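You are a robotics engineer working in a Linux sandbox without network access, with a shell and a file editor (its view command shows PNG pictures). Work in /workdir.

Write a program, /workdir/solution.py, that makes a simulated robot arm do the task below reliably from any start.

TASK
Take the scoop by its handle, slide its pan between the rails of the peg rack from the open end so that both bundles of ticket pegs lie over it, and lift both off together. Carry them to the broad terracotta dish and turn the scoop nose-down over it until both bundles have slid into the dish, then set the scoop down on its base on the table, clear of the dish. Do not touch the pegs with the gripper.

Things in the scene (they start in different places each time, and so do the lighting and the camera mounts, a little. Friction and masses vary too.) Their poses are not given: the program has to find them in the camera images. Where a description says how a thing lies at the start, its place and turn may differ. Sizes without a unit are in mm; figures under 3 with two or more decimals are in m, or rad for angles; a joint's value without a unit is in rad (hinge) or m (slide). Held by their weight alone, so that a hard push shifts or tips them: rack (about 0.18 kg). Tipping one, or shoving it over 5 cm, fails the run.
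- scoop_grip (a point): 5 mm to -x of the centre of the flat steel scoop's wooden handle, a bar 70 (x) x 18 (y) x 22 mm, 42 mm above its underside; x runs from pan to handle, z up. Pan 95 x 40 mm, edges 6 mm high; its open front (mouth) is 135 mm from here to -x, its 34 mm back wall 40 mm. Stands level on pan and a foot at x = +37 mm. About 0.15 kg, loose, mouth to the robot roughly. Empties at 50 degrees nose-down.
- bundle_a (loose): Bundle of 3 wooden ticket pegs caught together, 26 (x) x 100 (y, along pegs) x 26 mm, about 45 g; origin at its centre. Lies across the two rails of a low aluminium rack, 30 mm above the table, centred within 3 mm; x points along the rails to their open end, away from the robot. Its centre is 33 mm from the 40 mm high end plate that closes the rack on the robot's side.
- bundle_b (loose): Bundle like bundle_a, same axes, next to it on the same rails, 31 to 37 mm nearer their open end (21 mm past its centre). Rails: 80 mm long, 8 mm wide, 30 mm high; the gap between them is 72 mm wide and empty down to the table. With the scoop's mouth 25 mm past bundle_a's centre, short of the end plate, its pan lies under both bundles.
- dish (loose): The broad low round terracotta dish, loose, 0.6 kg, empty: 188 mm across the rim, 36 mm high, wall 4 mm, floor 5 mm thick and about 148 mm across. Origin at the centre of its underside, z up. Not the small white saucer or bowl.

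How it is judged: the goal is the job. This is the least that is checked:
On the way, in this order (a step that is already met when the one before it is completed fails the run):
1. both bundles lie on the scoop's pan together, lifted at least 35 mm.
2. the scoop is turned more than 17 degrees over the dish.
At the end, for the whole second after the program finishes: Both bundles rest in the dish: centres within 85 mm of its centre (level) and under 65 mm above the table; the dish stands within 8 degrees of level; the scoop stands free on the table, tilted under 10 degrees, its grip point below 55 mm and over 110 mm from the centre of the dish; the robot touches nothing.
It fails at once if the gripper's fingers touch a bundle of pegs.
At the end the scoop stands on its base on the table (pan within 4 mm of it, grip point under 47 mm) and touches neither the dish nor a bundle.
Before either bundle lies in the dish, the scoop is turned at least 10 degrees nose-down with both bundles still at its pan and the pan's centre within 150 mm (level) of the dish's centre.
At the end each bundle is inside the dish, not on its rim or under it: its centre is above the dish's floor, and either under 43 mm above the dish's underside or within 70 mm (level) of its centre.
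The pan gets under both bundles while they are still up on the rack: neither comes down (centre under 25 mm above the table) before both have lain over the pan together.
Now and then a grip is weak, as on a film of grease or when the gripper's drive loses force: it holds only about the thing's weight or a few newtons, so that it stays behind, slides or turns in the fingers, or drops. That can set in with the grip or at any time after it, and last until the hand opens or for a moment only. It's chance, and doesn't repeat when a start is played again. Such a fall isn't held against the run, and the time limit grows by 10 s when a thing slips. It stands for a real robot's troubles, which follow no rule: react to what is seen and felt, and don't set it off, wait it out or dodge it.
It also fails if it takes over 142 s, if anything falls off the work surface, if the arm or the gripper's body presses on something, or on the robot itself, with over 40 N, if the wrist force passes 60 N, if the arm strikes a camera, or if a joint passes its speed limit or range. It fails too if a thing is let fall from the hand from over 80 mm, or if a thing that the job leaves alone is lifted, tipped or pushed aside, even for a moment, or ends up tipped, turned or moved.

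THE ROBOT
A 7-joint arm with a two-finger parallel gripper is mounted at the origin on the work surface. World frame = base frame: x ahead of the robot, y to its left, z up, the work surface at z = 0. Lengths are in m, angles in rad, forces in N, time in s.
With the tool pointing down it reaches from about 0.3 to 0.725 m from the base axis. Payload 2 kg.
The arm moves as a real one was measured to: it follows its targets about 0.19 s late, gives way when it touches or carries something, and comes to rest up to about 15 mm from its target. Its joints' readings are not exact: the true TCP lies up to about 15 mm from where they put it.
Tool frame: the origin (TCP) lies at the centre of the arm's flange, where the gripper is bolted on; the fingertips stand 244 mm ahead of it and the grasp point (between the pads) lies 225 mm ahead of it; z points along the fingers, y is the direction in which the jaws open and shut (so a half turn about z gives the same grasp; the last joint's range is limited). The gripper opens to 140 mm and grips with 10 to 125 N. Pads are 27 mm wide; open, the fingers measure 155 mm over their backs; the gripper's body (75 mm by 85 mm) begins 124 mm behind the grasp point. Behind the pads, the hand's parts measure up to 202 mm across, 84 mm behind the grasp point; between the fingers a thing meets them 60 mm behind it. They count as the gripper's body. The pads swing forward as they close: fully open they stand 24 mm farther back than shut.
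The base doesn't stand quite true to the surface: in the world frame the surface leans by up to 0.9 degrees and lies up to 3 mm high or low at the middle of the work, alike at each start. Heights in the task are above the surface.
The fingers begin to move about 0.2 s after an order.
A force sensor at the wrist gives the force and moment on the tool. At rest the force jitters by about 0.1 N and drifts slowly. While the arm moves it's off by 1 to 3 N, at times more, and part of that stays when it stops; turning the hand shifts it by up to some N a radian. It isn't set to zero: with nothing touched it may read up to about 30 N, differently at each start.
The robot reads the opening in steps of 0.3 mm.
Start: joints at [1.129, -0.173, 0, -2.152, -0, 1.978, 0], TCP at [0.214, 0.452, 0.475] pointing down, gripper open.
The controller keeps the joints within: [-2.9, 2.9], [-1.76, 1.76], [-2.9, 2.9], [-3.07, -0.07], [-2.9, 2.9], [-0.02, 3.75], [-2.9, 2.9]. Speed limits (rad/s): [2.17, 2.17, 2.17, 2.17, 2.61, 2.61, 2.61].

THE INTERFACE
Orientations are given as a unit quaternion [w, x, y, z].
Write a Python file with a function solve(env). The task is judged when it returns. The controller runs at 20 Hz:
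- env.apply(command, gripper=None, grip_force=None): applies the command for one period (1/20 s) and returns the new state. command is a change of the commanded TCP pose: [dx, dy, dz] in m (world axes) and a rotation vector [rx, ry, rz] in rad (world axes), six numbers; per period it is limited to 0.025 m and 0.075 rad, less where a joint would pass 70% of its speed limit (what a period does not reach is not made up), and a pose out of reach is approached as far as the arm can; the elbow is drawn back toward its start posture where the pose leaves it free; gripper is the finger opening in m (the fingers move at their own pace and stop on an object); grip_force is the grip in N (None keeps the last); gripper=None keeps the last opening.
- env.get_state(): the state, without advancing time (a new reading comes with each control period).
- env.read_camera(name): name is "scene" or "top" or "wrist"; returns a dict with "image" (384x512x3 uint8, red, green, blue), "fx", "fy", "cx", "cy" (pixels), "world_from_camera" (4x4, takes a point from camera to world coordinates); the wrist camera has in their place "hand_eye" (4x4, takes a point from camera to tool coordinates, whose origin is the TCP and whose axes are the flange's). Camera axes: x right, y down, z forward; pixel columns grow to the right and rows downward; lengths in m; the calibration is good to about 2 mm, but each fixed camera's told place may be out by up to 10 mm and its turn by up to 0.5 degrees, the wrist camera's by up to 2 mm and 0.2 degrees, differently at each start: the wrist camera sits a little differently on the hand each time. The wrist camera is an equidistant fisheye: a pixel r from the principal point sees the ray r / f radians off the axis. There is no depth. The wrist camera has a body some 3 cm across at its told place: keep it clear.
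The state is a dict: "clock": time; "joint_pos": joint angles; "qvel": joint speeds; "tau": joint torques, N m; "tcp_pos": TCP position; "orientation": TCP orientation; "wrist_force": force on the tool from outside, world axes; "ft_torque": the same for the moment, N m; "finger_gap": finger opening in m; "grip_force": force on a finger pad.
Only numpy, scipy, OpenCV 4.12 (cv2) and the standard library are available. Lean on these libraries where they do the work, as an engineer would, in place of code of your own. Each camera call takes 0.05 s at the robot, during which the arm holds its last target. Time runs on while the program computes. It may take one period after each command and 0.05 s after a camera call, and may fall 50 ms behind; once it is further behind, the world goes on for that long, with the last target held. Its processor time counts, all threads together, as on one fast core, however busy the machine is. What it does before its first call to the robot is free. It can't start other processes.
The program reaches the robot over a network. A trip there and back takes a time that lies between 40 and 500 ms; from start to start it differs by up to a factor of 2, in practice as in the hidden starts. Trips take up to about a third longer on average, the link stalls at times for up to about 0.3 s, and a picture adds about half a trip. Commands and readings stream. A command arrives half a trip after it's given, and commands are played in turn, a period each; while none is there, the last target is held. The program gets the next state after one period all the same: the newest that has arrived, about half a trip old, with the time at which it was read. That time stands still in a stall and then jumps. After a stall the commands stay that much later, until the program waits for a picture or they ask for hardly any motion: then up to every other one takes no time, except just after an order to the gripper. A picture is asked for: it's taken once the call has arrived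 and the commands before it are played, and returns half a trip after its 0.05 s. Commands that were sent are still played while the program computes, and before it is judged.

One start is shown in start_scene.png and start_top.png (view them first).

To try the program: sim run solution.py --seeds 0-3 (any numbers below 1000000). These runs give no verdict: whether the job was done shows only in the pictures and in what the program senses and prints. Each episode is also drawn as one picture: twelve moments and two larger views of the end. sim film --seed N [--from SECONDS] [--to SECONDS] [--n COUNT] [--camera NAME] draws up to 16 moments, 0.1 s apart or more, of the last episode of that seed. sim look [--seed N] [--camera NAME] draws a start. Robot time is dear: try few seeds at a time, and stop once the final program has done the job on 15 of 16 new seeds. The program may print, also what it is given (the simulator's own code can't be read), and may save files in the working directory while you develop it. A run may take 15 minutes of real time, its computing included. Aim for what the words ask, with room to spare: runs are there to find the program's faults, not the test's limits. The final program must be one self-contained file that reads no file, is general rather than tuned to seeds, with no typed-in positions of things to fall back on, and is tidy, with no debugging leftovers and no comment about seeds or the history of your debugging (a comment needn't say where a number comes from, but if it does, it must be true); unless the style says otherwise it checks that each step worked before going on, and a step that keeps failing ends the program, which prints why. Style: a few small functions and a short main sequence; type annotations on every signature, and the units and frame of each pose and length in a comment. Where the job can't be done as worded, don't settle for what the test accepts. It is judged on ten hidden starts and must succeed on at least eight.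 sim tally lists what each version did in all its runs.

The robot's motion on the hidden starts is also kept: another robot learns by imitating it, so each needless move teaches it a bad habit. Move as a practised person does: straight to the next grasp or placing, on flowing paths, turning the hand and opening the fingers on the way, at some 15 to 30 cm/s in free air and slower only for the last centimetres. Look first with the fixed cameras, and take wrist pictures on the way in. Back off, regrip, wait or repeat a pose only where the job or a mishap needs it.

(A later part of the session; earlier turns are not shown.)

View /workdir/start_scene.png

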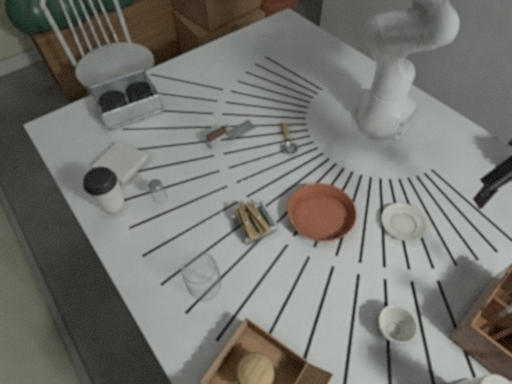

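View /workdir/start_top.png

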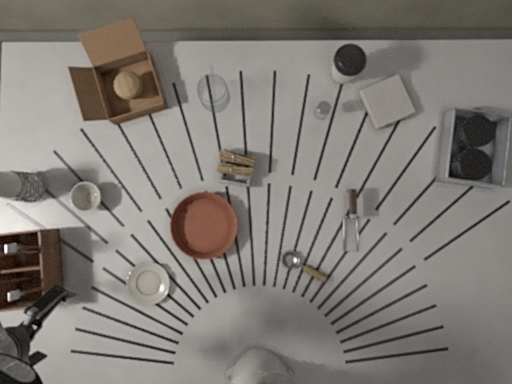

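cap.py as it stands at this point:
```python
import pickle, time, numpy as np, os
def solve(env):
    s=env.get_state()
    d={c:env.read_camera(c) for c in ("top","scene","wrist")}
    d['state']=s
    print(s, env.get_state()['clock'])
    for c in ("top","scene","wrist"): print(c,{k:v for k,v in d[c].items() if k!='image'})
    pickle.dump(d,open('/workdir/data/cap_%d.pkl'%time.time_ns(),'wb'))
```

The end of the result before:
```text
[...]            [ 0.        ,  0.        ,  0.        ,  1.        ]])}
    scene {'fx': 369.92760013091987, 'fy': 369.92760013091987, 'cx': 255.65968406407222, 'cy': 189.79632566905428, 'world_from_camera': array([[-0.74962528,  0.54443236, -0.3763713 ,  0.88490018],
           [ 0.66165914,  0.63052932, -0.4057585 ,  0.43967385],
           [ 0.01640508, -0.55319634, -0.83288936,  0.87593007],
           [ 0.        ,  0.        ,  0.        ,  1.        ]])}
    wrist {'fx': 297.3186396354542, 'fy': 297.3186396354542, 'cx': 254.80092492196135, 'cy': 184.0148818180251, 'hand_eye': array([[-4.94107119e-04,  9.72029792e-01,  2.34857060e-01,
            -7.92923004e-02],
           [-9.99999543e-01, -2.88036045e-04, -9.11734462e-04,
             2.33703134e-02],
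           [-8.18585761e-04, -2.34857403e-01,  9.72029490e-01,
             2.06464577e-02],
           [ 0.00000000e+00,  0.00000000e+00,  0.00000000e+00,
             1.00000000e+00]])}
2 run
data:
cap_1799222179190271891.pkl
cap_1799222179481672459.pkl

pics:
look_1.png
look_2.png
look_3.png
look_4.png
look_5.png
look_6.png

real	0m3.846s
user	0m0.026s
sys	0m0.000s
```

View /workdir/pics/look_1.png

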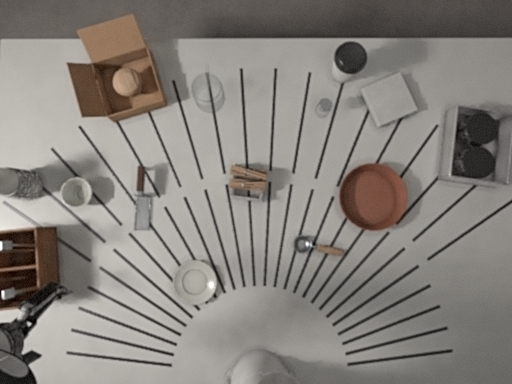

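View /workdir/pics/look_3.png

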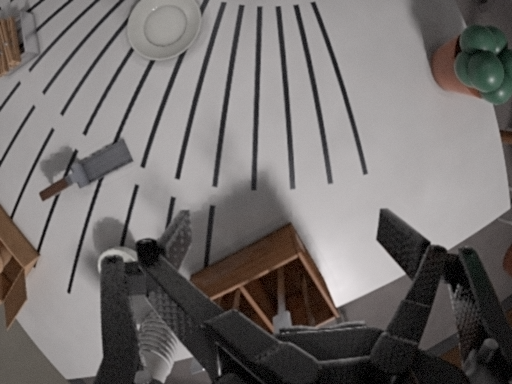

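```bash
cd /workdir; rm data/*; cat > cap.py <<'E'
import pickle, time, numpy as np, os
def solve(env):
    s=env.get_state()
    d={c:env.read_camera(c) for c in ("top","scene","wrist")}
    d['state']=s
    n='/workdir/data/cap_%d.pkl'%time.time_ns()
    print(n)
    pickle.dump(d,open(n,'wb'))
E
sim run cap.py --seeds 0-23 > cap.log; python3 - <<'E'
import re,os,pickle,cv2,numpy as np
t=open('cap.log').read()
for s,f in re.findall(r'seed (\d+):.*?(/workdir/data/cap_\d+.pkl)',t,re.S): os.rename(f,f'data/s{s}.pkl')
for k in range(2):
    ims=[pickle.load(open(f'data/s{i}.pkl','rb'))['top']['image'] for i in range(12*k,12*k+12)]
    cv2.imwrite(f'pics/m{k}.png',np.vstack([np.hstack(ims[i*4:i*4+4]) for i in range(3)])[:,:,::-1])
E
grep ran cap.log
```

View /workdir/pics/m0.png

View /workdir/pics/m1.png

```text
seed 0: ran (3.2 s)
seed 1: ran (3.46 s)
seed 2: ran (2.93 s)
seed 3: ran (3.18 s)
seed 4: ran (3.78 s)
seed 5: ran (3.71 s)
seed 6: ran (3.83 s)
seed 7: ran (3.33 s)
seed 8: ran (4.23 s)
seed 9: ran (3.62 s)
seed 10: ran (3.48 s)
seed 11: ran (3.77 s)
seed 12: ran (3.05 s)
seed 13: ran (2.98 s)
seed 14: ran (3.83 s)
seed 15: ran (3.36 s)
seed 16: ran (3.21 s)
seed 17: ran (3.91 s)
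seed 18: ran (4.01 s)
seed 19: ran (3.87 s)
seed 20: ran (3.17 s)
seed 21: ran (3.29 s)
seed 22: ran (3.7 s)
seed 23: ran (2.93 s)
```

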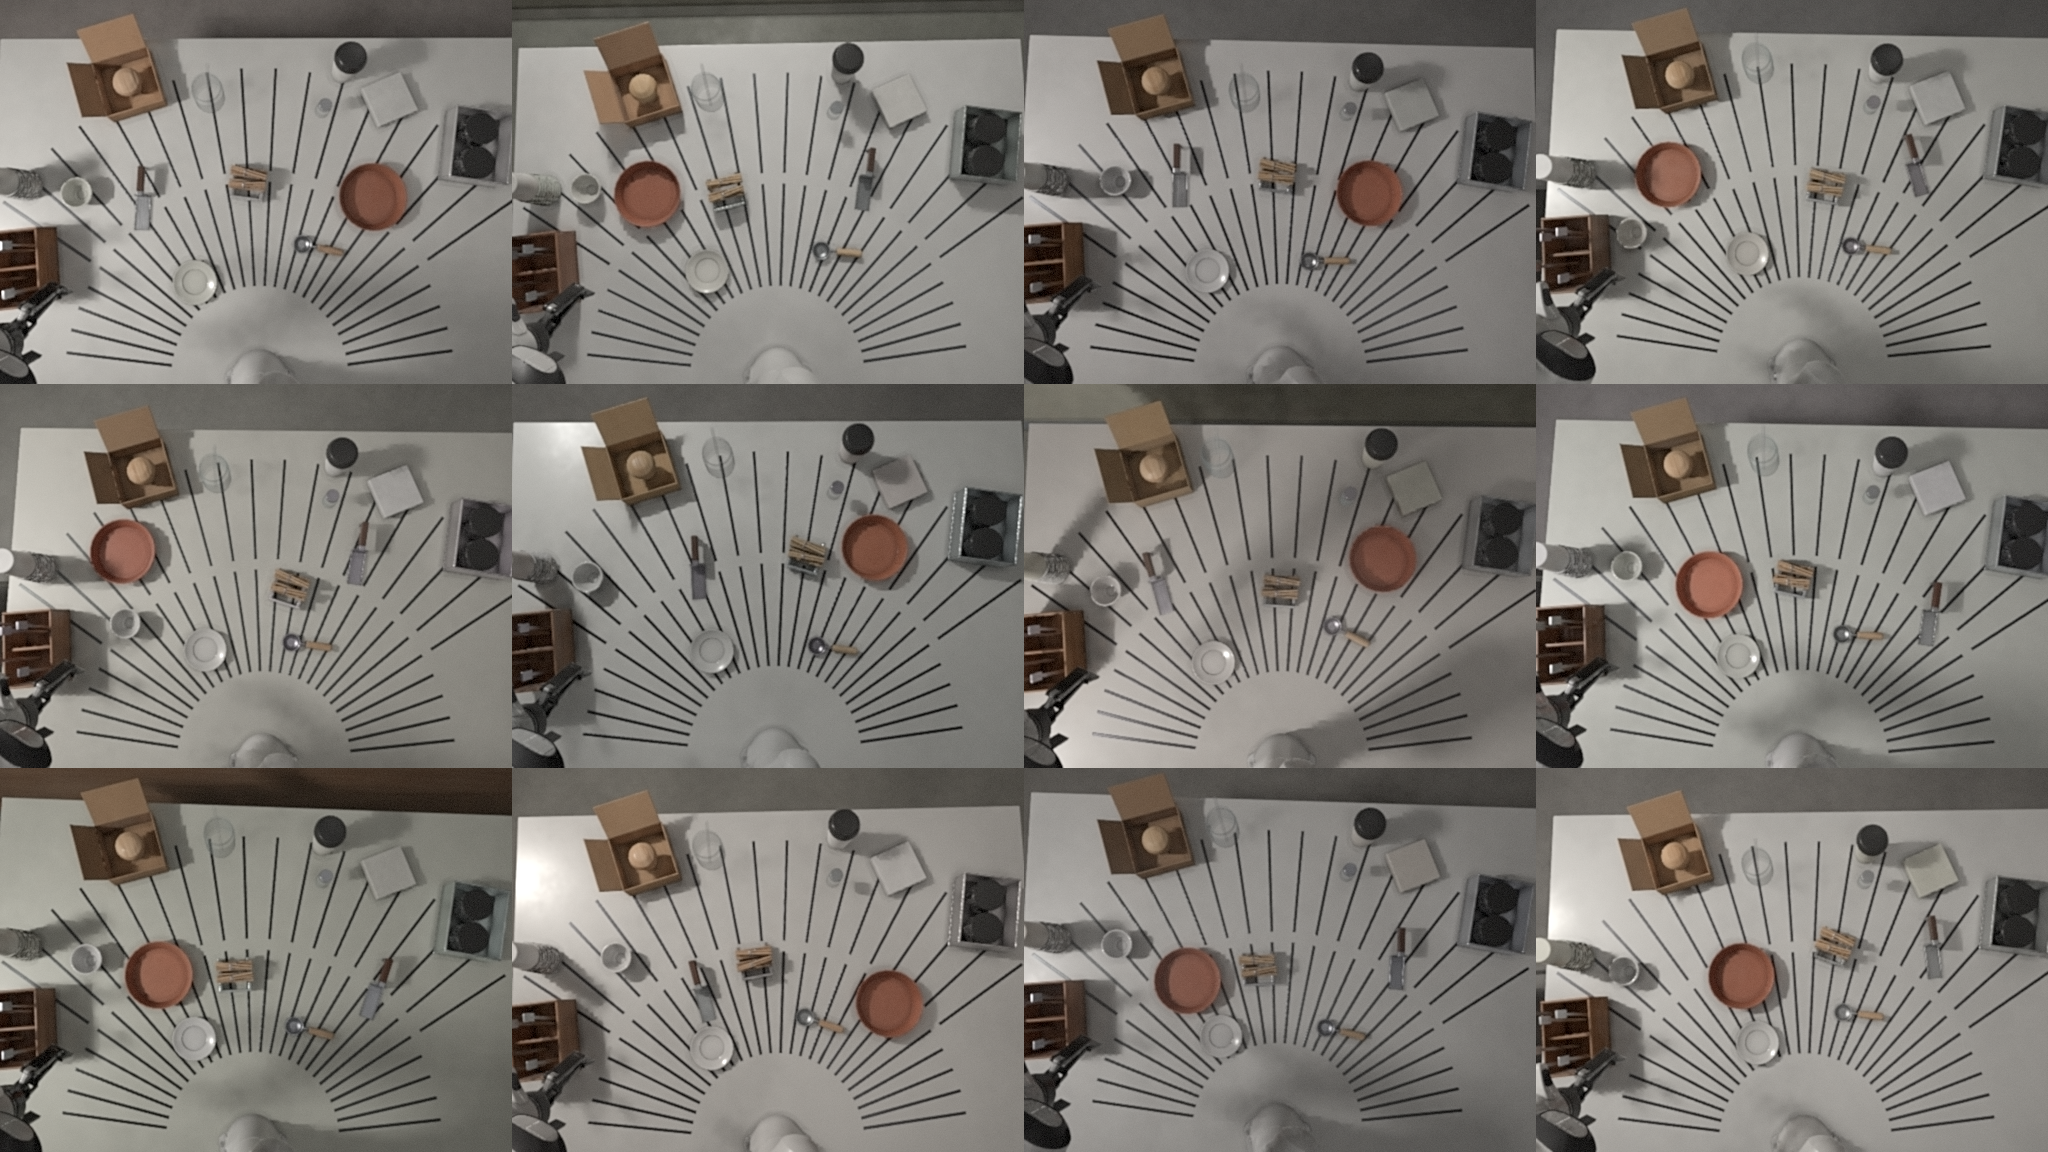

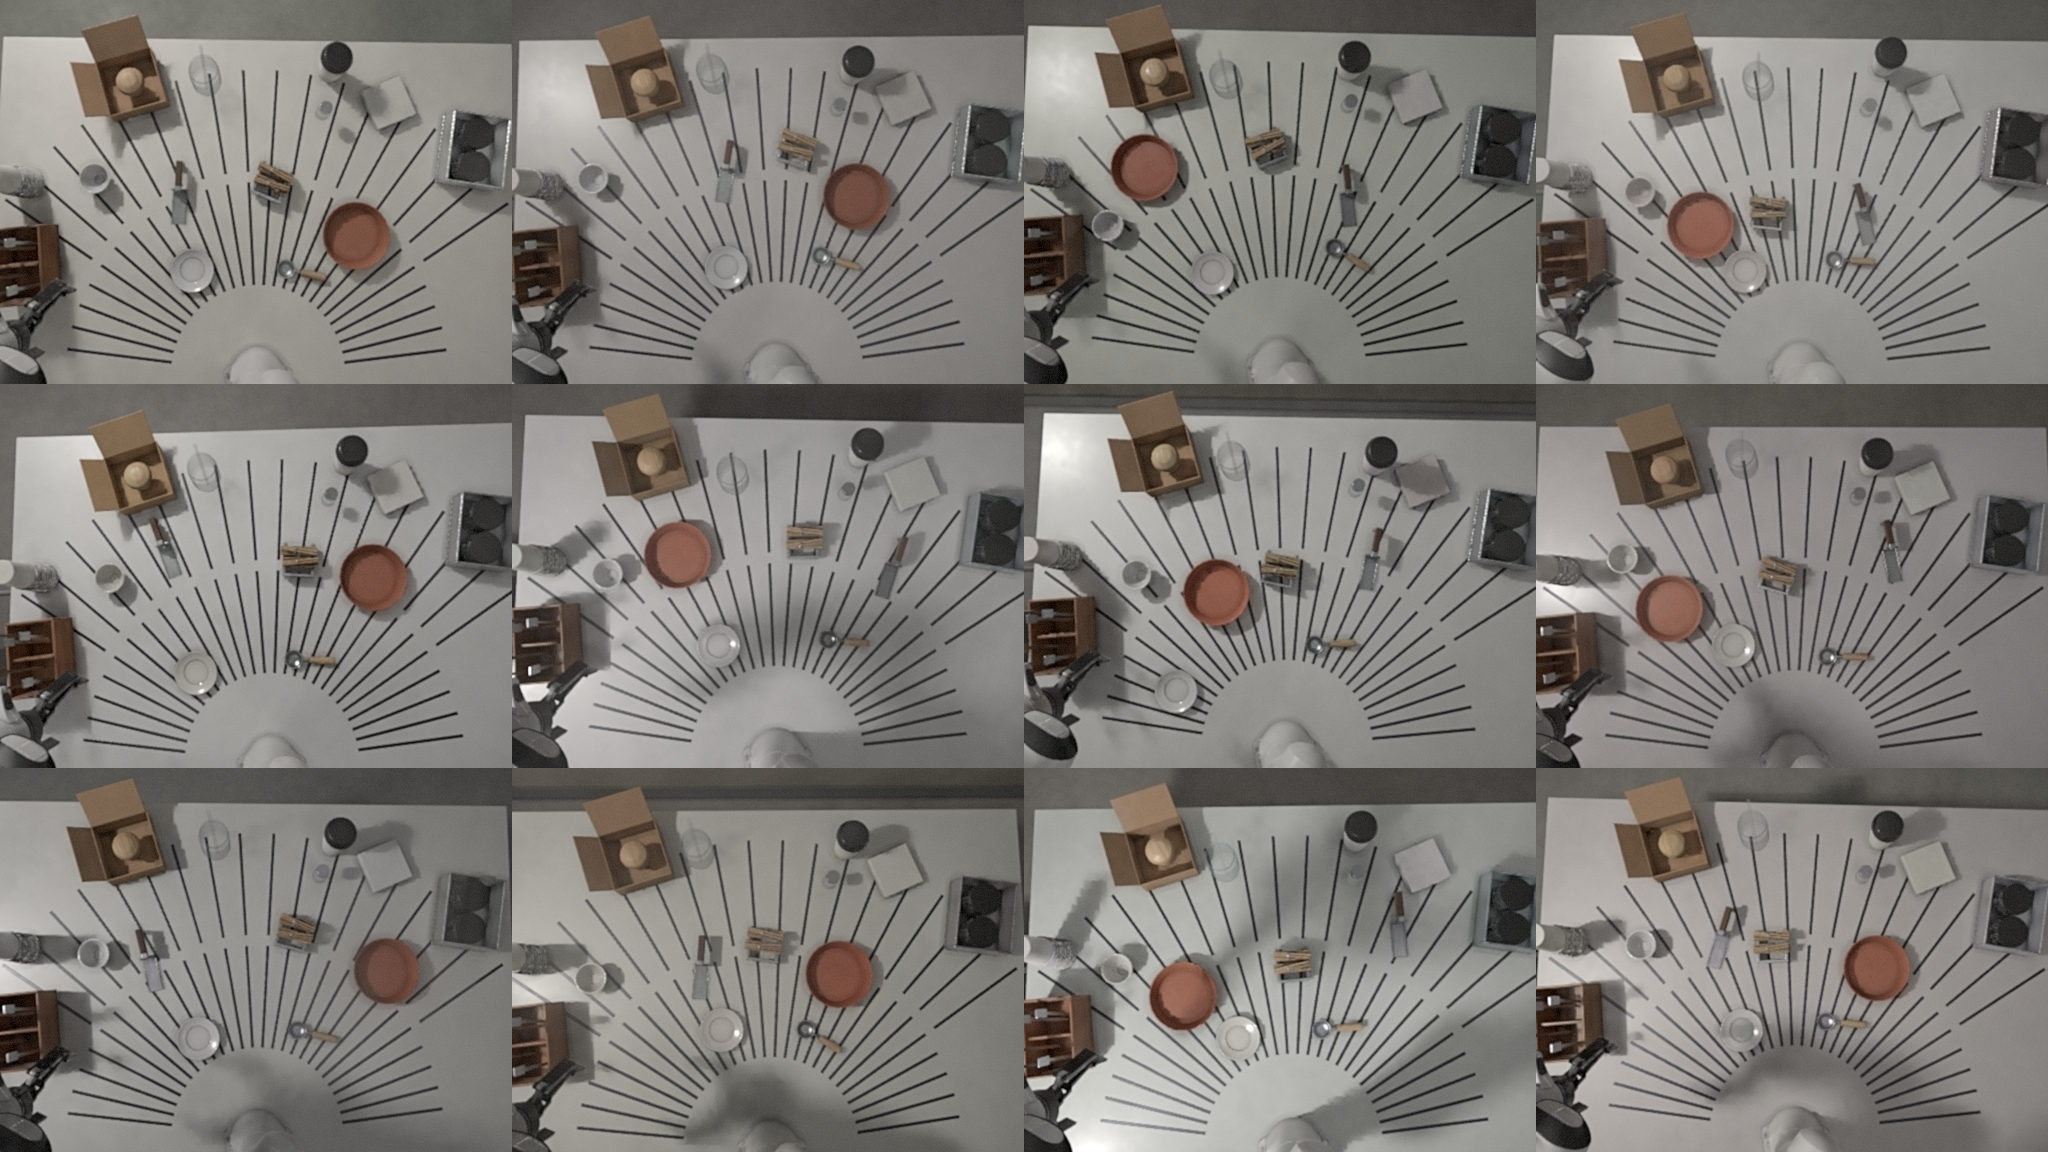

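```bash
cd /workdir; cat > zoom.py <<'E'
import pickle,cv2,numpy as np
def crop(im,c,r=45,k=5): 
    return cv2.resize(cv2.getRectSubPix(im,(2*r,2*r),c),None,fx=k,fy=k,interpolation=cv2.INTER_CUBIC)
L=lambda i:pickle.load(open(f'data/s{i}.pkl','rb'))
a=[crop(L(0)['top']['image'],(142,198)),crop(L(0)['top']['image'],(248,183)),crop(L(0)['wrist']['image'],(88,168),55,450/110),crop(L(6)['top']['image'],(133,198))]
b=[crop(L(1)['top']['image'],(355,178)),crop(L(1)['top']['image'],(213,193)),crop(L(14)['top']['image'],(323,195)),crop(L(14)['top']['image'],(242,148))]
cv2.imwrite('pics/z.png',np.vstack([np.hstack(a),np.hstack(b)])[:,:,::-1])
ims=[L(i)['scene']['image'] for i in range(6)]+[L(i)['wrist']['image'] for i in range(3)]
cv2.imwrite(f'pics/m0.png',np.vstack([np.hstack(ims[i*3:i*3+3]) for i in range(3)])[:,:,::-1])
E
python3 zoom.py
```

View /workdir/pics/z.png

View /workdir/pics/m0.png

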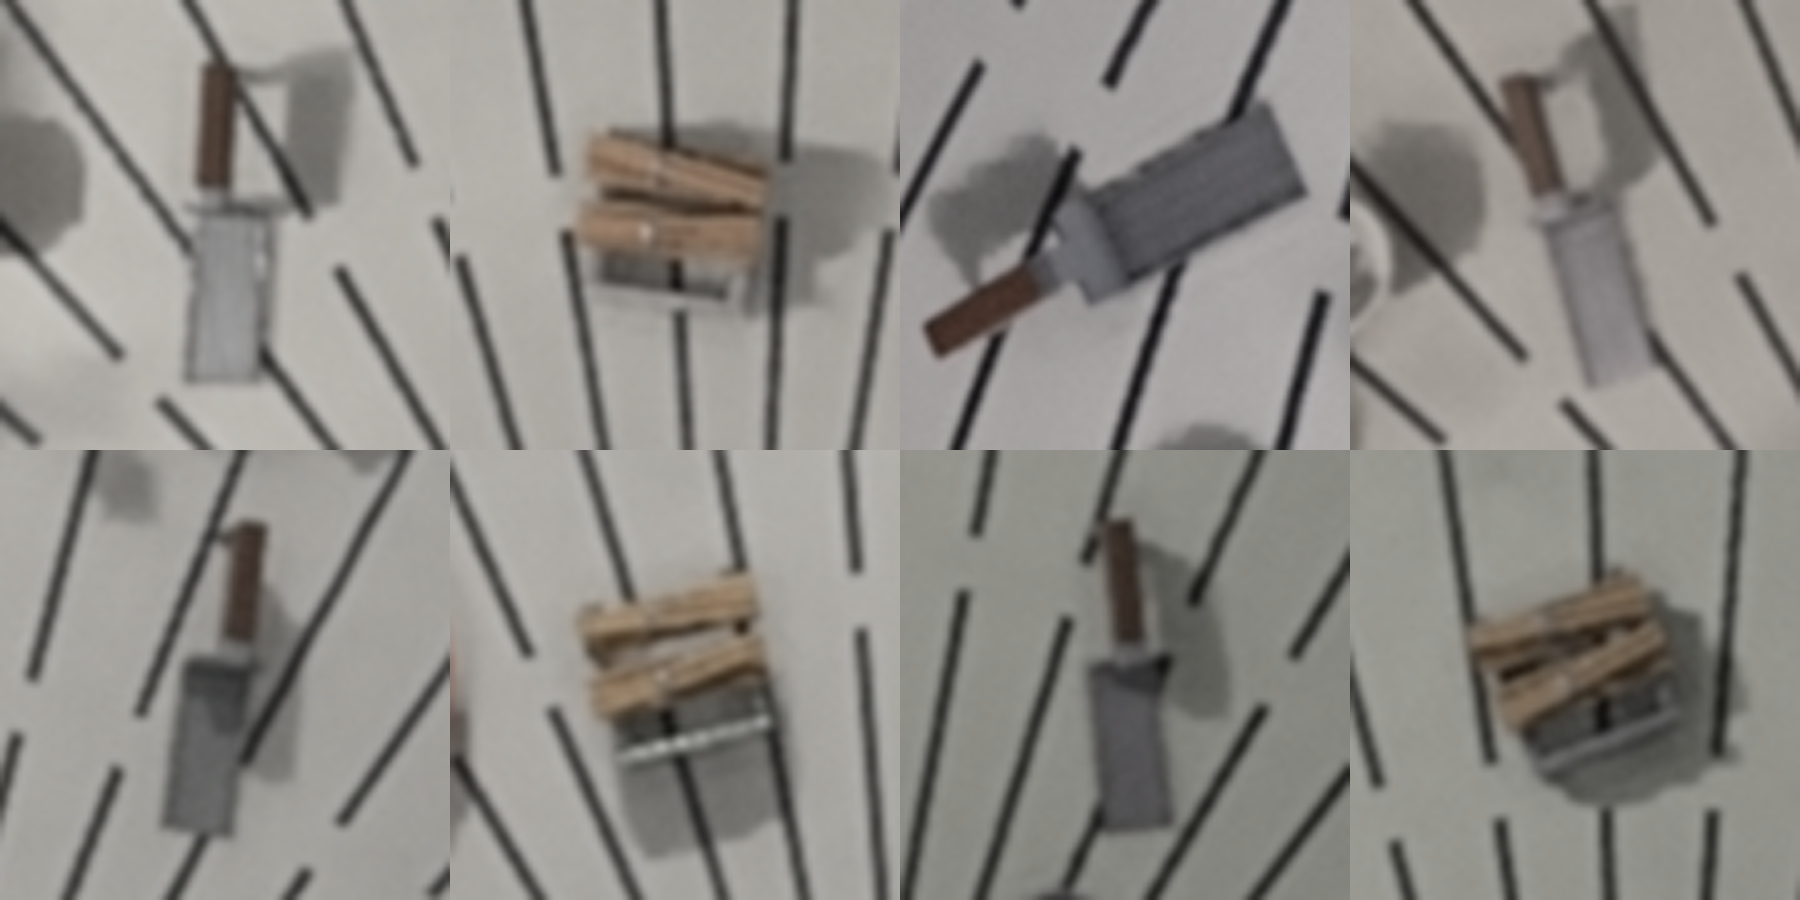

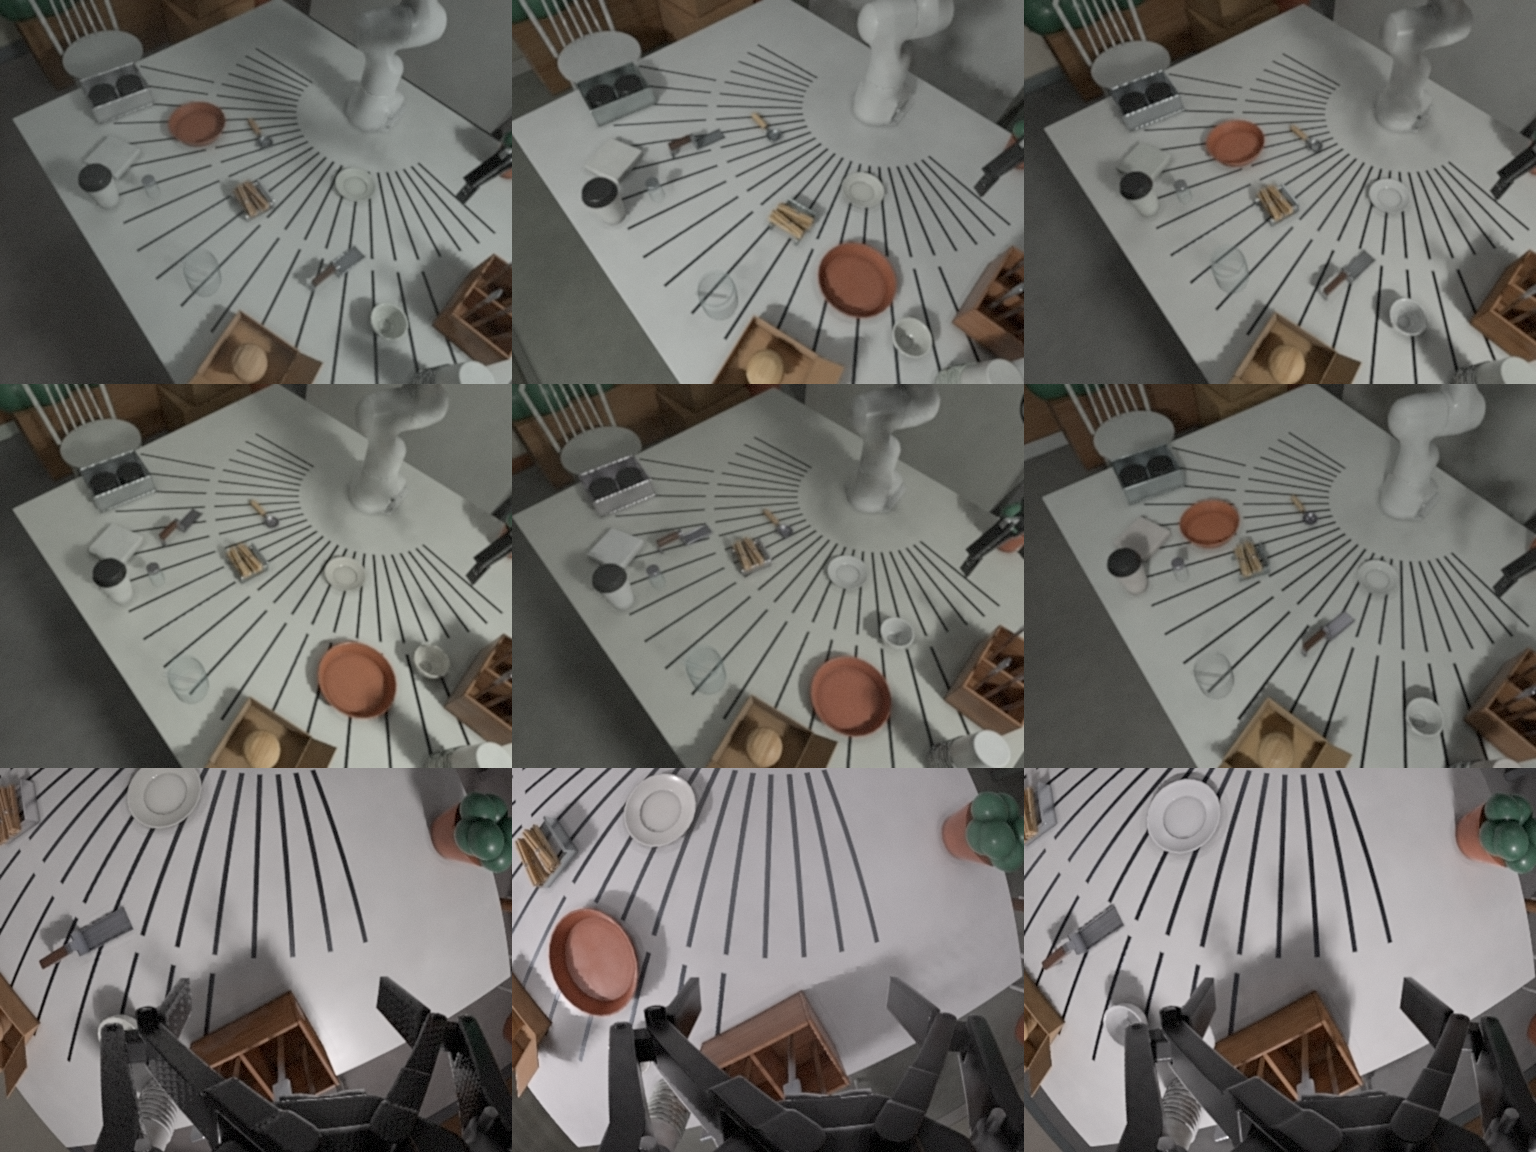

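```bash
cd /workdir; cat > c1.py <<'E'
import pickle,cv2,numpy as np
L=lambda i:pickle.load(open(f'data/s{i}.pkl','rb'))
def rect(c,z,res=0.002):
    xs=np.arange(0.95,0.2,-res); ys=np.arange(0.55,-0.55,-res)
    X,Y=np.meshgrid(xs,ys,indexing='ij'); P=np.stack([X,Y,np.full_like(X,z)],-1)
    T=c['world_from_camera']; p=(P-T[:3,3])@T[:3,:3]
    u=c['fx']*p[...,0]/p[...,2]+c['cx']; v=c['fy']*p[...,1]/p[...,2]+c['cy']
    return cv2.remap(c['image'],u.astype('f4'),v.astype('f4'),cv2.INTER_LINEAR),X,Y
if __name__=='__main__':
  out=[]
  for i in range(24):
    im,X,Y=rect(L(i)['top'],0.045)
    f=cv2.GaussianBlur(im.astype('f4'),(0,0),1); w=np.median(f.reshape(-1,3),0); f/=w
    l=np.log(f+0.02); rb=l[...,0]-l[...,2]; rg=l[...,0]-l[...,1]
    m=(rb>0.25).astype('u1')
    n,lab,st,ce=cv2.connectedComponentsWithStats(m)
    print(i,w.round())
    for k in range(1,n):
        if st[k,4]<80: continue
        pts=np.stack([X[lab==k],Y[lab==k]],1).astype('f4')
        (cx,cy),(a,b),ang=cv2.minAreaRect(pts*1000)
        if cx>720 or abs(cy)>450: continue
        print('   %4.0f %4.0f r=%3.0f size %3.0f %3.0f area %5d rb %.2f rg %.2f v %.2f'%(cx,cy,np.hypot(cx,cy),max(a,b),min(a,b),st[k,4]*4,np.median(rb[lab==k]),np.median(rg[lab==k]),np.median(f[lab==k][:,0])))
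E
python3 c1.py
```

```text
0 [151. 147. 142.]
    489 -308 r=578 size 182 180 area 26476 rb 0.55 rg 0.38 v 0.76
    544  322 r=632 size  52   8 area   468 rb 0.28 rg 0.19 v 0.50
    540   31 r=541 size  91  55 area  3972 rb 0.30 rg 0.16 v 0.85
    346 -188 r=394 size  57  16 area   768 rb 0.29 rg 0.15 v 0.85
1 [155. 153. 148.]
    580 -259 r=635 size  49   7 area   324 rb 0.27 rg 0.18 v 0.42
    494  362 r=613 size 184 183 area 26520 rb 0.57 rg 0.40 v 0.80
    506  147 r=526 size  93  56 area  2352 rb 0.30 rg 0.13 v 0.85
    494  125 r=510 size  51  19 area   876 rb 0.31 rg 0.14 v 0.74
    321 -187 r=372 size  54  17 area   752 rb 0.28 rg 0.12 v 0.88
2 [131. 128. 125.]
    604  301 r=675 size  52   6 area   388 rb 0.27 rg 0.19 v 0.51
    506 -238 r=559 size 190 185 area 27556 rb 0.61 rg 0.42 v 0.83
    560   23 r=560 size  98  67 area  4540 rb 0.32 rg 0.14 v 0.86
    318 -149 r=351 size  58  20 area   908 rb 0.30 rg 0.14 v 0.92
3 [147. 145. 139.]
    617 -298 r=685 size  57  10 area   572 rb 0.31 rg 0.21 v 0.45
    522  377 r=644 size 187 180 area 26860 rb 0.49 rg 0.35 v 0.93
    508  -35 r=510 size  61  37 area  1456 rb 0.29 rg 0.13 v 0.89
    524  -88 r=532 size  45  17 area   680 rb 0.29 rg 0.13 v 0.89
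    487  -77 r=493 size  50  18 area   792 rb 0.31 rg 0.14 v 0.87
    328 -210 r=389 size  53  11 area   560 rb 0.27 rg 0.12 v 0.97
4 [145. 141. 134.]
    566  400 r=693 size 184 176 area 26404 rb 0.46 rg 0.36 v 0.98
    619 -268 r=675 size  51   7 area   320 rb 0.27 rg 0.19 v 0.52
    475  -66 r=480 size  90  62 area  3300 rb 0.29 rg 0.14 v 0.85
    310 -143 r=342 size  55  13 area   644 rb 0.28 rg 0.14 v 0.94
5 [135. 134. 129.]
    563 -283 r=630 size 185 181 area 26784 rb 0.61 rg 0.41 v 0.84
    569  212 r=607 size  50   8 area   432 rb 0.28 rg 0.18 v 0.44
    553  -94 r=561 size  93  53 area  3756 rb 0.30 rg 0.13 v 0.74
    283 -190 r=341 size  49  14 area   528 rb 0.27 rg 0.12 v 0.85
6 [125. 118. 113.]
    555 -277 r=620 size 182 180 area 26048 rb 0.49 rg 0.35 v 0.82
7 [148. 145. 139.]
    466  256 r=531 size 185 183 area 27148 rb 0.54 rg 0.39 v 1.05
    497   29 r=497 size  93  64 area  4296 rb 0.30 rg 0.15 v 0.86
    457 -359 r=582 size  59  15 area   880 rb 0.36 rg 0.25 v 0.47
    341 -184 r=388 size  52  18 area   672 rb 0.28 rg 0.13 v 0.97
8 [131. 127. 119.]
    450  262 r=521 size 184 184 area 27044 rb 0.50 rg 0.36 v 1.03
    480 -358 r=599 size  61  20 area   924 rb 0.35 rg 0.25 v 0.47
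    466   58 r=469 size  90  43 area  2100 rb 0.28 rg 0.15 v 0.91
    450   35 r=452 size  44  13 area   512 rb 0.29 rg 0.15 v 0.95
    302 -182 r=353 size  50   9 area   388 rb 0.26 rg 0.14 v 0.89
9 [152. 147. 141.]
    513   57 r=517 size  94  61 area  4460 rb 0.33 rg 0.17 v 0.77
    482  223 r=531 size  58  11 area   596 rb 0.30 rg 0.21 v 0.50
    381 -312 r=492 size 185 184 area 27088 rb 0.57 rg 0.40 v 0.76
    323 -149 r=356 size  59  18 area   780 rb 0.30 rg 0.15 v 0.91
10 [128. 125. 122.]
    540 -330 r=633 size  56   8 area   512 rb 0.31 rg 0.22 v 0.39
    413  259 r=487 size 186 180 area 26600 rb 0.48 rg 0.35 v 0.92
    476   50 r=479 size  40  16 area   580 rb 0.28 rg 0.13 v 0.93
    459   69 r=465 size  87  56 area  2144 rb 0.29 rg 0.14 v 0.84
    277 -198 r=341 size  53  14 area   620 rb 0.28 rg 0.13 v 0.90
11 [153. 150. 144.]
    580 -364 r=685 size  56   8 area   452 rb 0.29 rg 0.19 v 0.43
    540  -90 r=548 size  97  62 area  4308 rb 0.31 rg 0.15 v 0.89
    448  172 r=479 size 184 184 area 26992 rb 0.57 rg 0.40 v 0.84
    337 -185 r=384 size  58  18 area   800 rb 0.29 rg 0.14 v 0.97
12 [154. 151. 145.]
    534  -32 r=535 size  96  56 area  3944 rb 0.31 rg 0.15 v 0.65
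    380 -258 r=459 size 183 182 area 26244 rb 0.54 rg 0.37 v 0.76
    270 -138 r=303 size  53  15 area   576 rb 0.28 rg 0.13 v 0.77
13 [138. 136. 132.]
    642  -29 r=642 size  53  31 area  1180 rb 0.28 rg 0.13 v 0.85
    642  -82 r=647 size  46  19 area   772 rb 0.29 rg 0.13 v 0.86
    608  -72 r=613 size  48  17 area   732 rb 0.30 rg 0.13 v 0.82
    485 -220 r=533 size 182 180 area 26300 rb 0.49 rg 0.34 v 0.77
    301 -191 r=356 size  45   9 area   372 rb 0.26 rg 0.11 v 0.97
14 [131. 131. 125.]
    608   61 r=611 size  96  55 area  3580 rb 0.30 rg 0.15 v 0.70
    534  390 r=661 size 185 181 area 27072 rb 0.49 rg 0.38 v 0.91
    524 -167 r=550 size  56   9 area   448 rb 0.30 rg 0.20 v 0.42
    290 -203 r=354 size  52  11 area   508 rb 0.27 rg 0.13 v 0.84
15 [153. 150. 147.]
    389  286 r=483 size 185 180 area 26796 rb 0.49 rg 0.36 v 0.89
16 [152. 150. 147.]
    646  302 r=713 size  52  13 area   644 rb 0.29 rg 0.19 v 0.54
    493 -299 r=576 size 184 182 area 26860 rb 0.58 rg 0.40 v 0.75
    555  -98 r=564 size  96  54 area  4544 rb 0.34 rg 0.15 v 0.67
    268 -149 r=306 size  58  20 area   892 rb 0.30 rg 0.12 v 0.82
17 [139. 136. 134.]
    534  290 r=608 size 182 179 area 26016 rb 0.47 rg 0.34 v 0.98
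    602  -25 r=603 size  26  16 area   360 rb 0.28 rg 0.12 v 0.90
    572  -77 r=577 size  38  12 area   408 rb 0.27 rg 0.12 v 0.90
18 [144. 142. 139.]
    586 -232 r=630 size  53  11 area   496 rb 0.30 rg 0.19 v 0.44
    506   33 r=507 size  93  53 area  3524 rb 0.31 rg 0.12 v 0.70
    429  209 r=477 size 186 186 area 27036 rb 0.60 rg 0.43 v 0.91
    296 -142 r=329 size  52  17 area   700 rb 0.28 rg 0.11 v 0.84
19 [135. 130. 128.]
    635 -253 r=684 size  55  11 area   500 rb 0.29 rg 0.20 v 0.44
    547   81 r=553 size  24  16 area   344 rb 0.27 rg 0.12 v 0.92
    523   53 r=526 size  87  50 area  2392 rb 0.28 rg 0.13 v 0.81
    420  349 r=546 size 182 180 area 26564 rb 0.44 rg 0.30 v 1.02
    294 -160 r=335 size  52  12 area   556 rb 0.27 rg 0.12 v 0.94
20 [133. 131. 128.]
    572 -118 r=584 size  98  59 area  4396 rb 0.32 rg 0.15 v 0.76
    454 -372 r=587 size 180 180 area 26340 rb 0.46 rg 0.34 v 0.78
21 [137. 135. 129.]
    473 -187 r=509 size 185 184 area 27056 rb 0.57 rg 0.43 v 0.84
    548    0 r=548 size  41  14 area   576 rb 0.28 rg 0.15 v 0.82
    285 -156 r=325 size  54  14 area   612 rb 0.28 rg 0.14 v 0.92
22 [141. 137. 133.]
    641 -299 r=707 size  54  10 area   536 rb 0.29 rg 0.19 v 0.45
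    491   -6 r=491 size  87  47 area  2336 rb 0.28 rg 0.13 v 0.84
    400  291 r=494 size 183 181 area 26528 rb 0.53 rg 0.38 v 0.94
23 [146. 141. 138.]
    549   49 r=551 size  46  18 area   756 rb 0.29 rg 0.11 v 0.88
    464 -224 r=515 size 184 184 area 26964 rb 0.56 rg 0.39 v 0.86
    528   99 r=537 size  53  31 area  1252 rb 0.30 rg 0.11 v 0.87
    516   49 r=518 size  54  16 area   728 rb 0.29 rg 0.11 v 0.89
    308 -161 r=348 size  50  12 area   512 rb 0.27 rg 0.09 v 0.98
```

```bash
cd /workdir; cat > c2.py <<'E'
import pickle,cv2,numpy as np,time
from c1 import rect,L
def feats(im):
    f=cv2.GaussianBlur(im.astype('f4'),(0,0),0.8); w=np.median(f[im[...,0]>0],0); f/=w
    l=np.log(f+0.03); rb=l[...,0]-l[...,2]
    g=f[...,1]; bg=cv2.resize(cv2.medianBlur((g[::4,::4]*100).clip(0,255).astype('u1'),31),g.shape[::-1]).astype('f4')/100
    return np.clip(rb/0.25,0,1), g/np.maximum(bg,.1)
def kern(boxes,yaw,res=0.002,R=0.16):
    a=np.arange(R,-R-1e-6,-res); X,Y=np.meshgrid(a,a,indexing='ij')
    x=X*np.cos(yaw)+Y*np.sin(yaw); y=-X*np.sin(yaw)+Y*np.cos(yaw)
    ms=[((x>x0)&(x<x1)&(abs(y)<h)) for x0,x1,h in boxes]
    k=ms[0]/ms[0].sum()
    if len(ms)>1: r=ms[2]&~ms[1]; k=k-r/r.sum()
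    return k.astype('f4')
def coarse(c):
    im,X,Y=rect(c,0.048)
    warm,br=feats(im)
    best={}
    for yaw in np.radians(np.arange(-36,37,6)):
        s=cv2.filter2D(warm*np.clip((0.75-br)/0.25,0,1),-1,kern([(-.03,.04,.009)],yaw))-cv2.filter2D(warm,-1,kern([(-.03,.04,.009)],yaw))+cv2.filter2D(warm,-1,kern([(-.03,.04,.009),(-.034,.044,.014),(-.06,.05,.026)],yaw))
        r=cv2.filter2D(warm,-1,kern([(-.013,.047,.05),(-.02,.054,.056),(-.04,.07,.07)],yaw))
        for n,v in(('scoop',s),('rack',r)):
            i=np.unravel_index(v.argmax(),v.shape)
            if v[i]>best.get(n,(0,))[0]: best[n]=(v[i],X[i],Y[i],yaw)
    return best,im
if __name__=='__main__':
  out=[]
  for i in range(24):
    t=time.time();b,im=coarse(L(i)['top']); print(i,{k:np.round(v,3) for k,v in b.items()},round(time.time()-t,2))
    im=im.copy()
    for n,bx in(('scoop',(-.135,.04,.02)),('rack',(.06,.237,.02))):
        _,x,y,a=b[n]; P=np.array([[bx[0],-bx[2]],[bx[1],-bx[2]],[bx[1],bx[2]],[bx[0],bx[2]]])@np.array([[np.cos(a),np.sin(a)],[-np.sin(a),np.cos(a)]])+[x,y]
        cv2.polylines(im,[np.stack([(0.55-P[:,1])/.002,(0.95-P[:,0])/.002],1).round().astype('i4')],True,(0,255,0))
    out.append(im[:330,25:525])
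  for k in range(2): cv2.imwrite(f'pics/m{k}.png',np.vstack([np.hstack(out[12*k+i*4:12*k+i*4+4]) for i in range(3)])[:,:,::-1])
E
python3 c2.py
```

View /workdir/pics/m1.png

```text
0 {'scoop': array([ 0.755,  0.54 ,  0.322, -0.105]), 'rack': array([ 0.889,  0.522,  0.032, -0.105])} 0.41
1 {'scoop': array([ 0.678,  0.572, -0.258, -0.105]), 'rack': array([0.842, 0.49 , 0.144, 0.209])} 0.38
2 {'scoop': array([0.705, 0.596, 0.3  , 0.   ]), 'rack': array([ 0.917,  0.546,  0.022, -0.105])} 0.38
3 {'scoop': array([ 0.761,  0.612, -0.298,  0.314]), 'rack': array([ 0.871,  0.492, -0.06 , -0.105])} 0.35
4 {'scoop': array([ 0.672,  0.616, -0.266, -0.209]), 'rack': array([ 0.862,  0.46 , -0.06 , -0.314])} 0.34
5 {'scoop': array([0.706, 0.562, 0.212, 0.   ]), 'rack': array([ 0.875,  0.536, -0.09 , -0.314])} 0.34
6 {'scoop': array([0.534, 0.728, 0.478, 0.314]), 'rack': array([ 0.701,  0.456,  0.004, -0.105])} 0.33
7 {'scoop': array([ 0.893,  0.452, -0.358, -0.105]), 'rack': array([ 0.902,  0.482,  0.03 , -0.209])} 0.34
8 {'scoop': array([ 0.879,  0.476, -0.358, -0.314]), 'rack': array([0.846, 0.448, 0.056, 0.105])} 0.34
9 {'scoop': array([0.761, 0.478, 0.222, 0.209]), 'rack': array([0.891, 0.498, 0.054, 0.105])} 0.36
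10 {'scoop': array([ 0.749,  0.536, -0.328,  0.   ]), 'rack': array([0.834, 0.442, 0.064, 0.105])} 0.36
11 {'scoop': array([ 0.726,  0.574, -0.362,  0.105]), 'rack': array([ 0.903,  0.522, -0.084, -0.314])} 0.37
12 {'scoop': array([0.583, 0.542, 0.228, 0.   ]), 'rack': array([ 0.873,  0.518, -0.028, -0.314])} 0.37
13 {'scoop': array([ 0.471,  0.608,  0.136, -0.209]), 'rack': array([ 0.848,  0.616, -0.052, -0.314])} 0.36
14 {'scoop': array([ 0.71 ,  0.518, -0.168,  0.105]), 'rack': array([0.878, 0.592, 0.052, 0.419])} 0.33
15 {'scoop': array([ 0.541,  0.476, -0.154,  0.314]), 'rack': array([0.729, 0.422, 0.102, 0.   ])} 0.33
16 {'scoop': array([0.699, 0.64 , 0.298, 0.419]), 'rack': array([ 0.901,  0.538, -0.1  ,  0.   ])} 0.33
17 {'scoop': array([0.601, 0.724, 0.486, 0.314]), 'rack': array([ 0.825,  0.57 , -0.058,  0.   ])} 0.35
18 {'scoop': array([ 0.717,  0.58 , -0.23 , -0.209]), 'rack': array([ 0.873,  0.49 ,  0.034, -0.209])} 0.34
19 {'scoop': array([ 0.742,  0.63 , -0.252,  0.105]), 'rack': array([ 0.851,  0.506,  0.058, -0.209])} 0.34
20 {'scoop': array([0.636, 0.53 , 0.31 , 0.209]), 'rack': array([ 0.9  ,  0.554, -0.114, -0.209])} 0.34
21 {'scoop': array([0.447, 0.746, 0.49 , 0.314]), 'rack': array([ 0.754,  0.554,  0.022, -0.209])} 0.34
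22 {'scoop': array([ 0.773,  0.638, -0.298,  0.105]), 'rack': array([ 0.837,  0.472, -0.008,  0.105])} 0.34
23 {'scoop': array([ 0.677,  0.59 ,  0.2  , -0.314]), 'rack': array([0.828, 0.514, 0.068, 0.105])} 0.33
```

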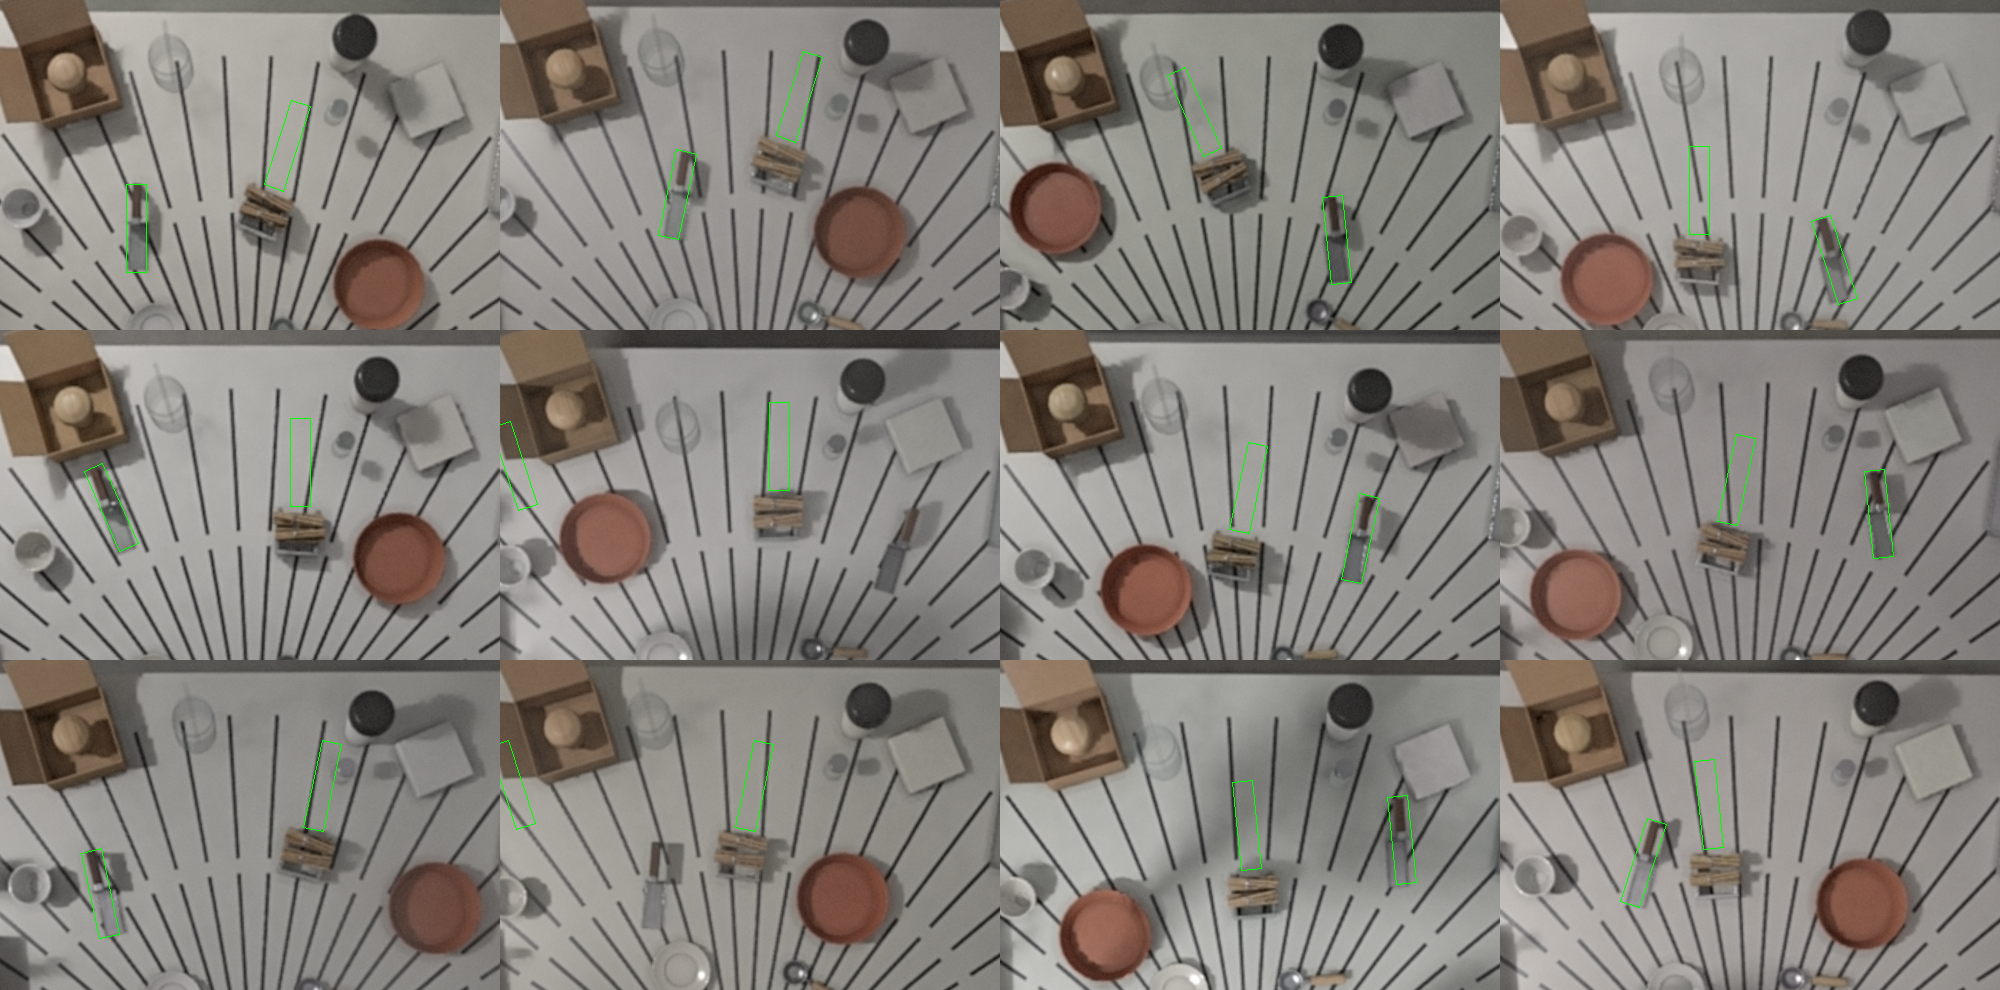

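```bash
cd /workdir; sed -i 's/i=np.unravel_index(v.argmax(),v.shape)/v=v*(np.hypot(X,Y)<0.76); i=np.unravel_index(v.argmax(),v.shape)/' c2.py
(echo "import pickle,cv2,numpy as np,time"; sed -n '/^def rect/,/^if __name/p' c1.py | grep -v '^if __name';  sed -n '/^def feats/,/^if __name/p' c2.py | grep -v '^if __name'; cat <<'E'
from scipy.spatial.transform import Rotation as Ro
def pose(s):
    T=np.eye(4); q=s['orientation']; T[:3,:3]=Ro.from_quat([*q[1:],q[0]]).as_matrix(); T[:3,3]=s['tcp_pos']; return T
def tool(p,yaw,pitch=0):
    T=np.eye(4); T[:3,:3]=Ro.from_euler('ZY',[yaw,-pitch]).as_matrix()@np.diag([1,-1,-1.]); T[:3,3]=np.array(p)-T[:3,2]*.225; return T
def solve(env):
    log=[];pics=[]; cmd=pose(env.get_state())
    def step(T,g=None):
        nonlocal cmd
        d=np.r_[T[:3,3]-cmd[:3,3],Ro.from_matrix(T[:3,:3]@cmd[:3,:3].T).as_rotvec()]
        s=env.apply(d,gripper=g); cmd=T; log.append((T,s))
    def move(T,dur,g=None,hold=0):
        A=cmd.copy(); r=Ro.from_matrix(T[:3,:3]@A[:3,:3].T).as_rotvec(); n=int(dur*20)
        for k in range(1,n+1):
            u=k/n;u=u**3*(10-15*u+6*u*u); M=np.eye(4); M[:3,3]=A[:3,3]+u*(T[:3,3]-A[:3,3]); M[:3,:3]=Ro.from_rotvec(u*r).as_matrix()@A[:3,:3]; step(M,g)
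        for k in range(hold): step(T)
    def pic(n='wrist'):
        a=env.get_state(); c=env.read_camera(n); b=env.get_state(); pics.append((n,c,a,b,len(log))); print(n,a['clock'],b['clock'],np.round((pose(b)-cmd)[:3,3]*1e3,1),np.round(np.degrees(Ro.from_matrix(pose(b)[:3,:3]@cmd[:3,:3].T).as_rotvec()),2)); return c
    b,_=coarse(pic('top')); print(b)
    _,x,y,a=b['scoop']
    move(tool([x,y,.14],a),3,0.06); pic(); move(cmd,.05,hold=20); pic()
    move(tool([x,y,.09],a),1,hold=20); pic()
    _,x,y,a=b['rack']; h=np.array([np.cos(a),np.sin(a),0]); n=np.array([-np.sin(a),np.cos(a),0]); o=np.array([x,y,0])
    move(tool(o+.08*h+[0,0,.13],a),2.5,hold=20); pic()
    move(tool(o+.08*h+.08*n+[0,0,.11],a),1,hold=20); pic()
    move(tool(o+.17*h+[0,0,.12],a,.35),1.5,hold=20); pic()
    move(tool(o+.115*h+[0,0,.07],a,0),1.5,hold=20); pic()
    f='/workdir/data/e_%d.pkl'%time.time_ns(); print(f); pickle.dump((log,pics,b),open(f,'wb'))
E
) > e1.py
cat > run.sh <<'E'
#!/bin/bash
# run.sh prog seeds prefix
sim run $1 --seeds $2 > last.log; cat last.log
python3 - $3 <<'P'
import re,os,sys
t=open('last.log').read()
for blk in re.split(r'(?m)^(?=seed \d+:)',t):
    m=re.match(r'seed (\d+):.*?(/workdir/data/e_\d+.pkl)',blk,re.S)
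    if m: os.rename(m[2],f'data/{sys.argv[1]}{m[1]}.pkl')
P
E
chmod +x run.sh; ./run.sh e1.py 0-1 a; python3 -c "import matplotlib"
```

```text
seed 0: ran (23.62 s, 0.42 s of it while the program computed)
  peaks (forces smoothed over 0.04 s; joint_speed as a share of its limit): {'wrist_N': 0.96, 'joint_speed': 0.23}
  printed:
    top 0.0 0.425 [-0.  0. -0.] [0. 0. 0.]
    {'scoop': (np.float32(0.754672), np.float64(0.5399999999999996), np.float64(0.32199999999999984), np.float64(-0.10471975511965978)), 'rack': (np.float32(0.8892067), np.float64(0.5219999999999996), np.float64(0.031999999999999584), np.float64(-0.10471975511965978))}
    wrist 3.8417 4.575 [-2.9 -4.6  0.7] [-0.77 -0.    1.06]
    wrist 5.525 6.375 [-2.6 -3.9  0.3] [0.05 0.48 0.74]
    wrist 8.375 9.05 [ 1.9 -1.1  0.7] [0.17 1.04 0.53]
    wrist 12.55 13.2167 [ 1.9  0.7 -5.6] [ 0.24 -0.89 -0.53]
    wrist 15.2333 15.8667 [-3.5 -1.2  0.4] [ 0.84 -0.04  0.61]
    wrist 18.375 19.05 [ 7.2  0.8 -2.7] [ 0.37  0.81 -0.64]
    wrist 21.5083 22.1333 [-3.2  0.4  0.3] [-1.1  -1.13 -0.28]
    /workdir/data/e_1799222420893474540.pkl
seed 1: ran (24.35 s, 0.42 s of it while the program computed)
  peaks (forces smoothed over 0.04 s; joint_speed as a share of its limit): {'wrist_N': 1.12, 'joint_speed': 0.41}
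  printed:
    top 0.0 0.4833 [-0.  0.  0.] [ 0. -0.  0.]
    {'scoop': (np.float32(0.67805755), np.float64(0.5719999999999996), np.float64(-0.2580000000000007), np.float64(-0.10471975511965978)), 'rack': (np.float32(0.8420024), np.float64(0.48999999999999955), np.float64(0.14399999999999968), np.float64(0.20943951023931956))}
    wrist 3.8583 4.6167 [-2.7  1.4 -1.2] [-1.05 -0.67  0.32]
    wrist 5.5917 6.3917 [ 1.4  0.1 -5.2] [ 0.17 -0.88  0.65]
    wrist 8.4 9.2167 [ 1.7 -0.1 -0.3] [0.91 0.43 0.61]
    wrist 12.7417 13.5333 [-2.4 -2.5 -0.6] [ 0.73 -0.95  0.48]
    wrist 15.5083 16.325 [-2.8 -3.7  0.9] [0.3  0.36 0.5 ]
    wrist 18.8667 19.6417 [3.1 1.7 1.4] [ 0.34  0.91 -0.71]
    wrist 22.0833 22.8417 [-3.2 -0.8  0.3] [-0.79 -1.37 -0.3 ]
    /workdir/data/e_1799222421132026841.pkl
seed 0 drawn, picture: /workdir/pics/film_28_0.png
seed 1 drawn, picture: /workdir/pics/film_28_1.png
2 run
Traceback (most recent call last):
  File "<string>", line 1, in <module>
    import matplotlib
ModuleNotFoundError: No module named 'matplotlib'
```

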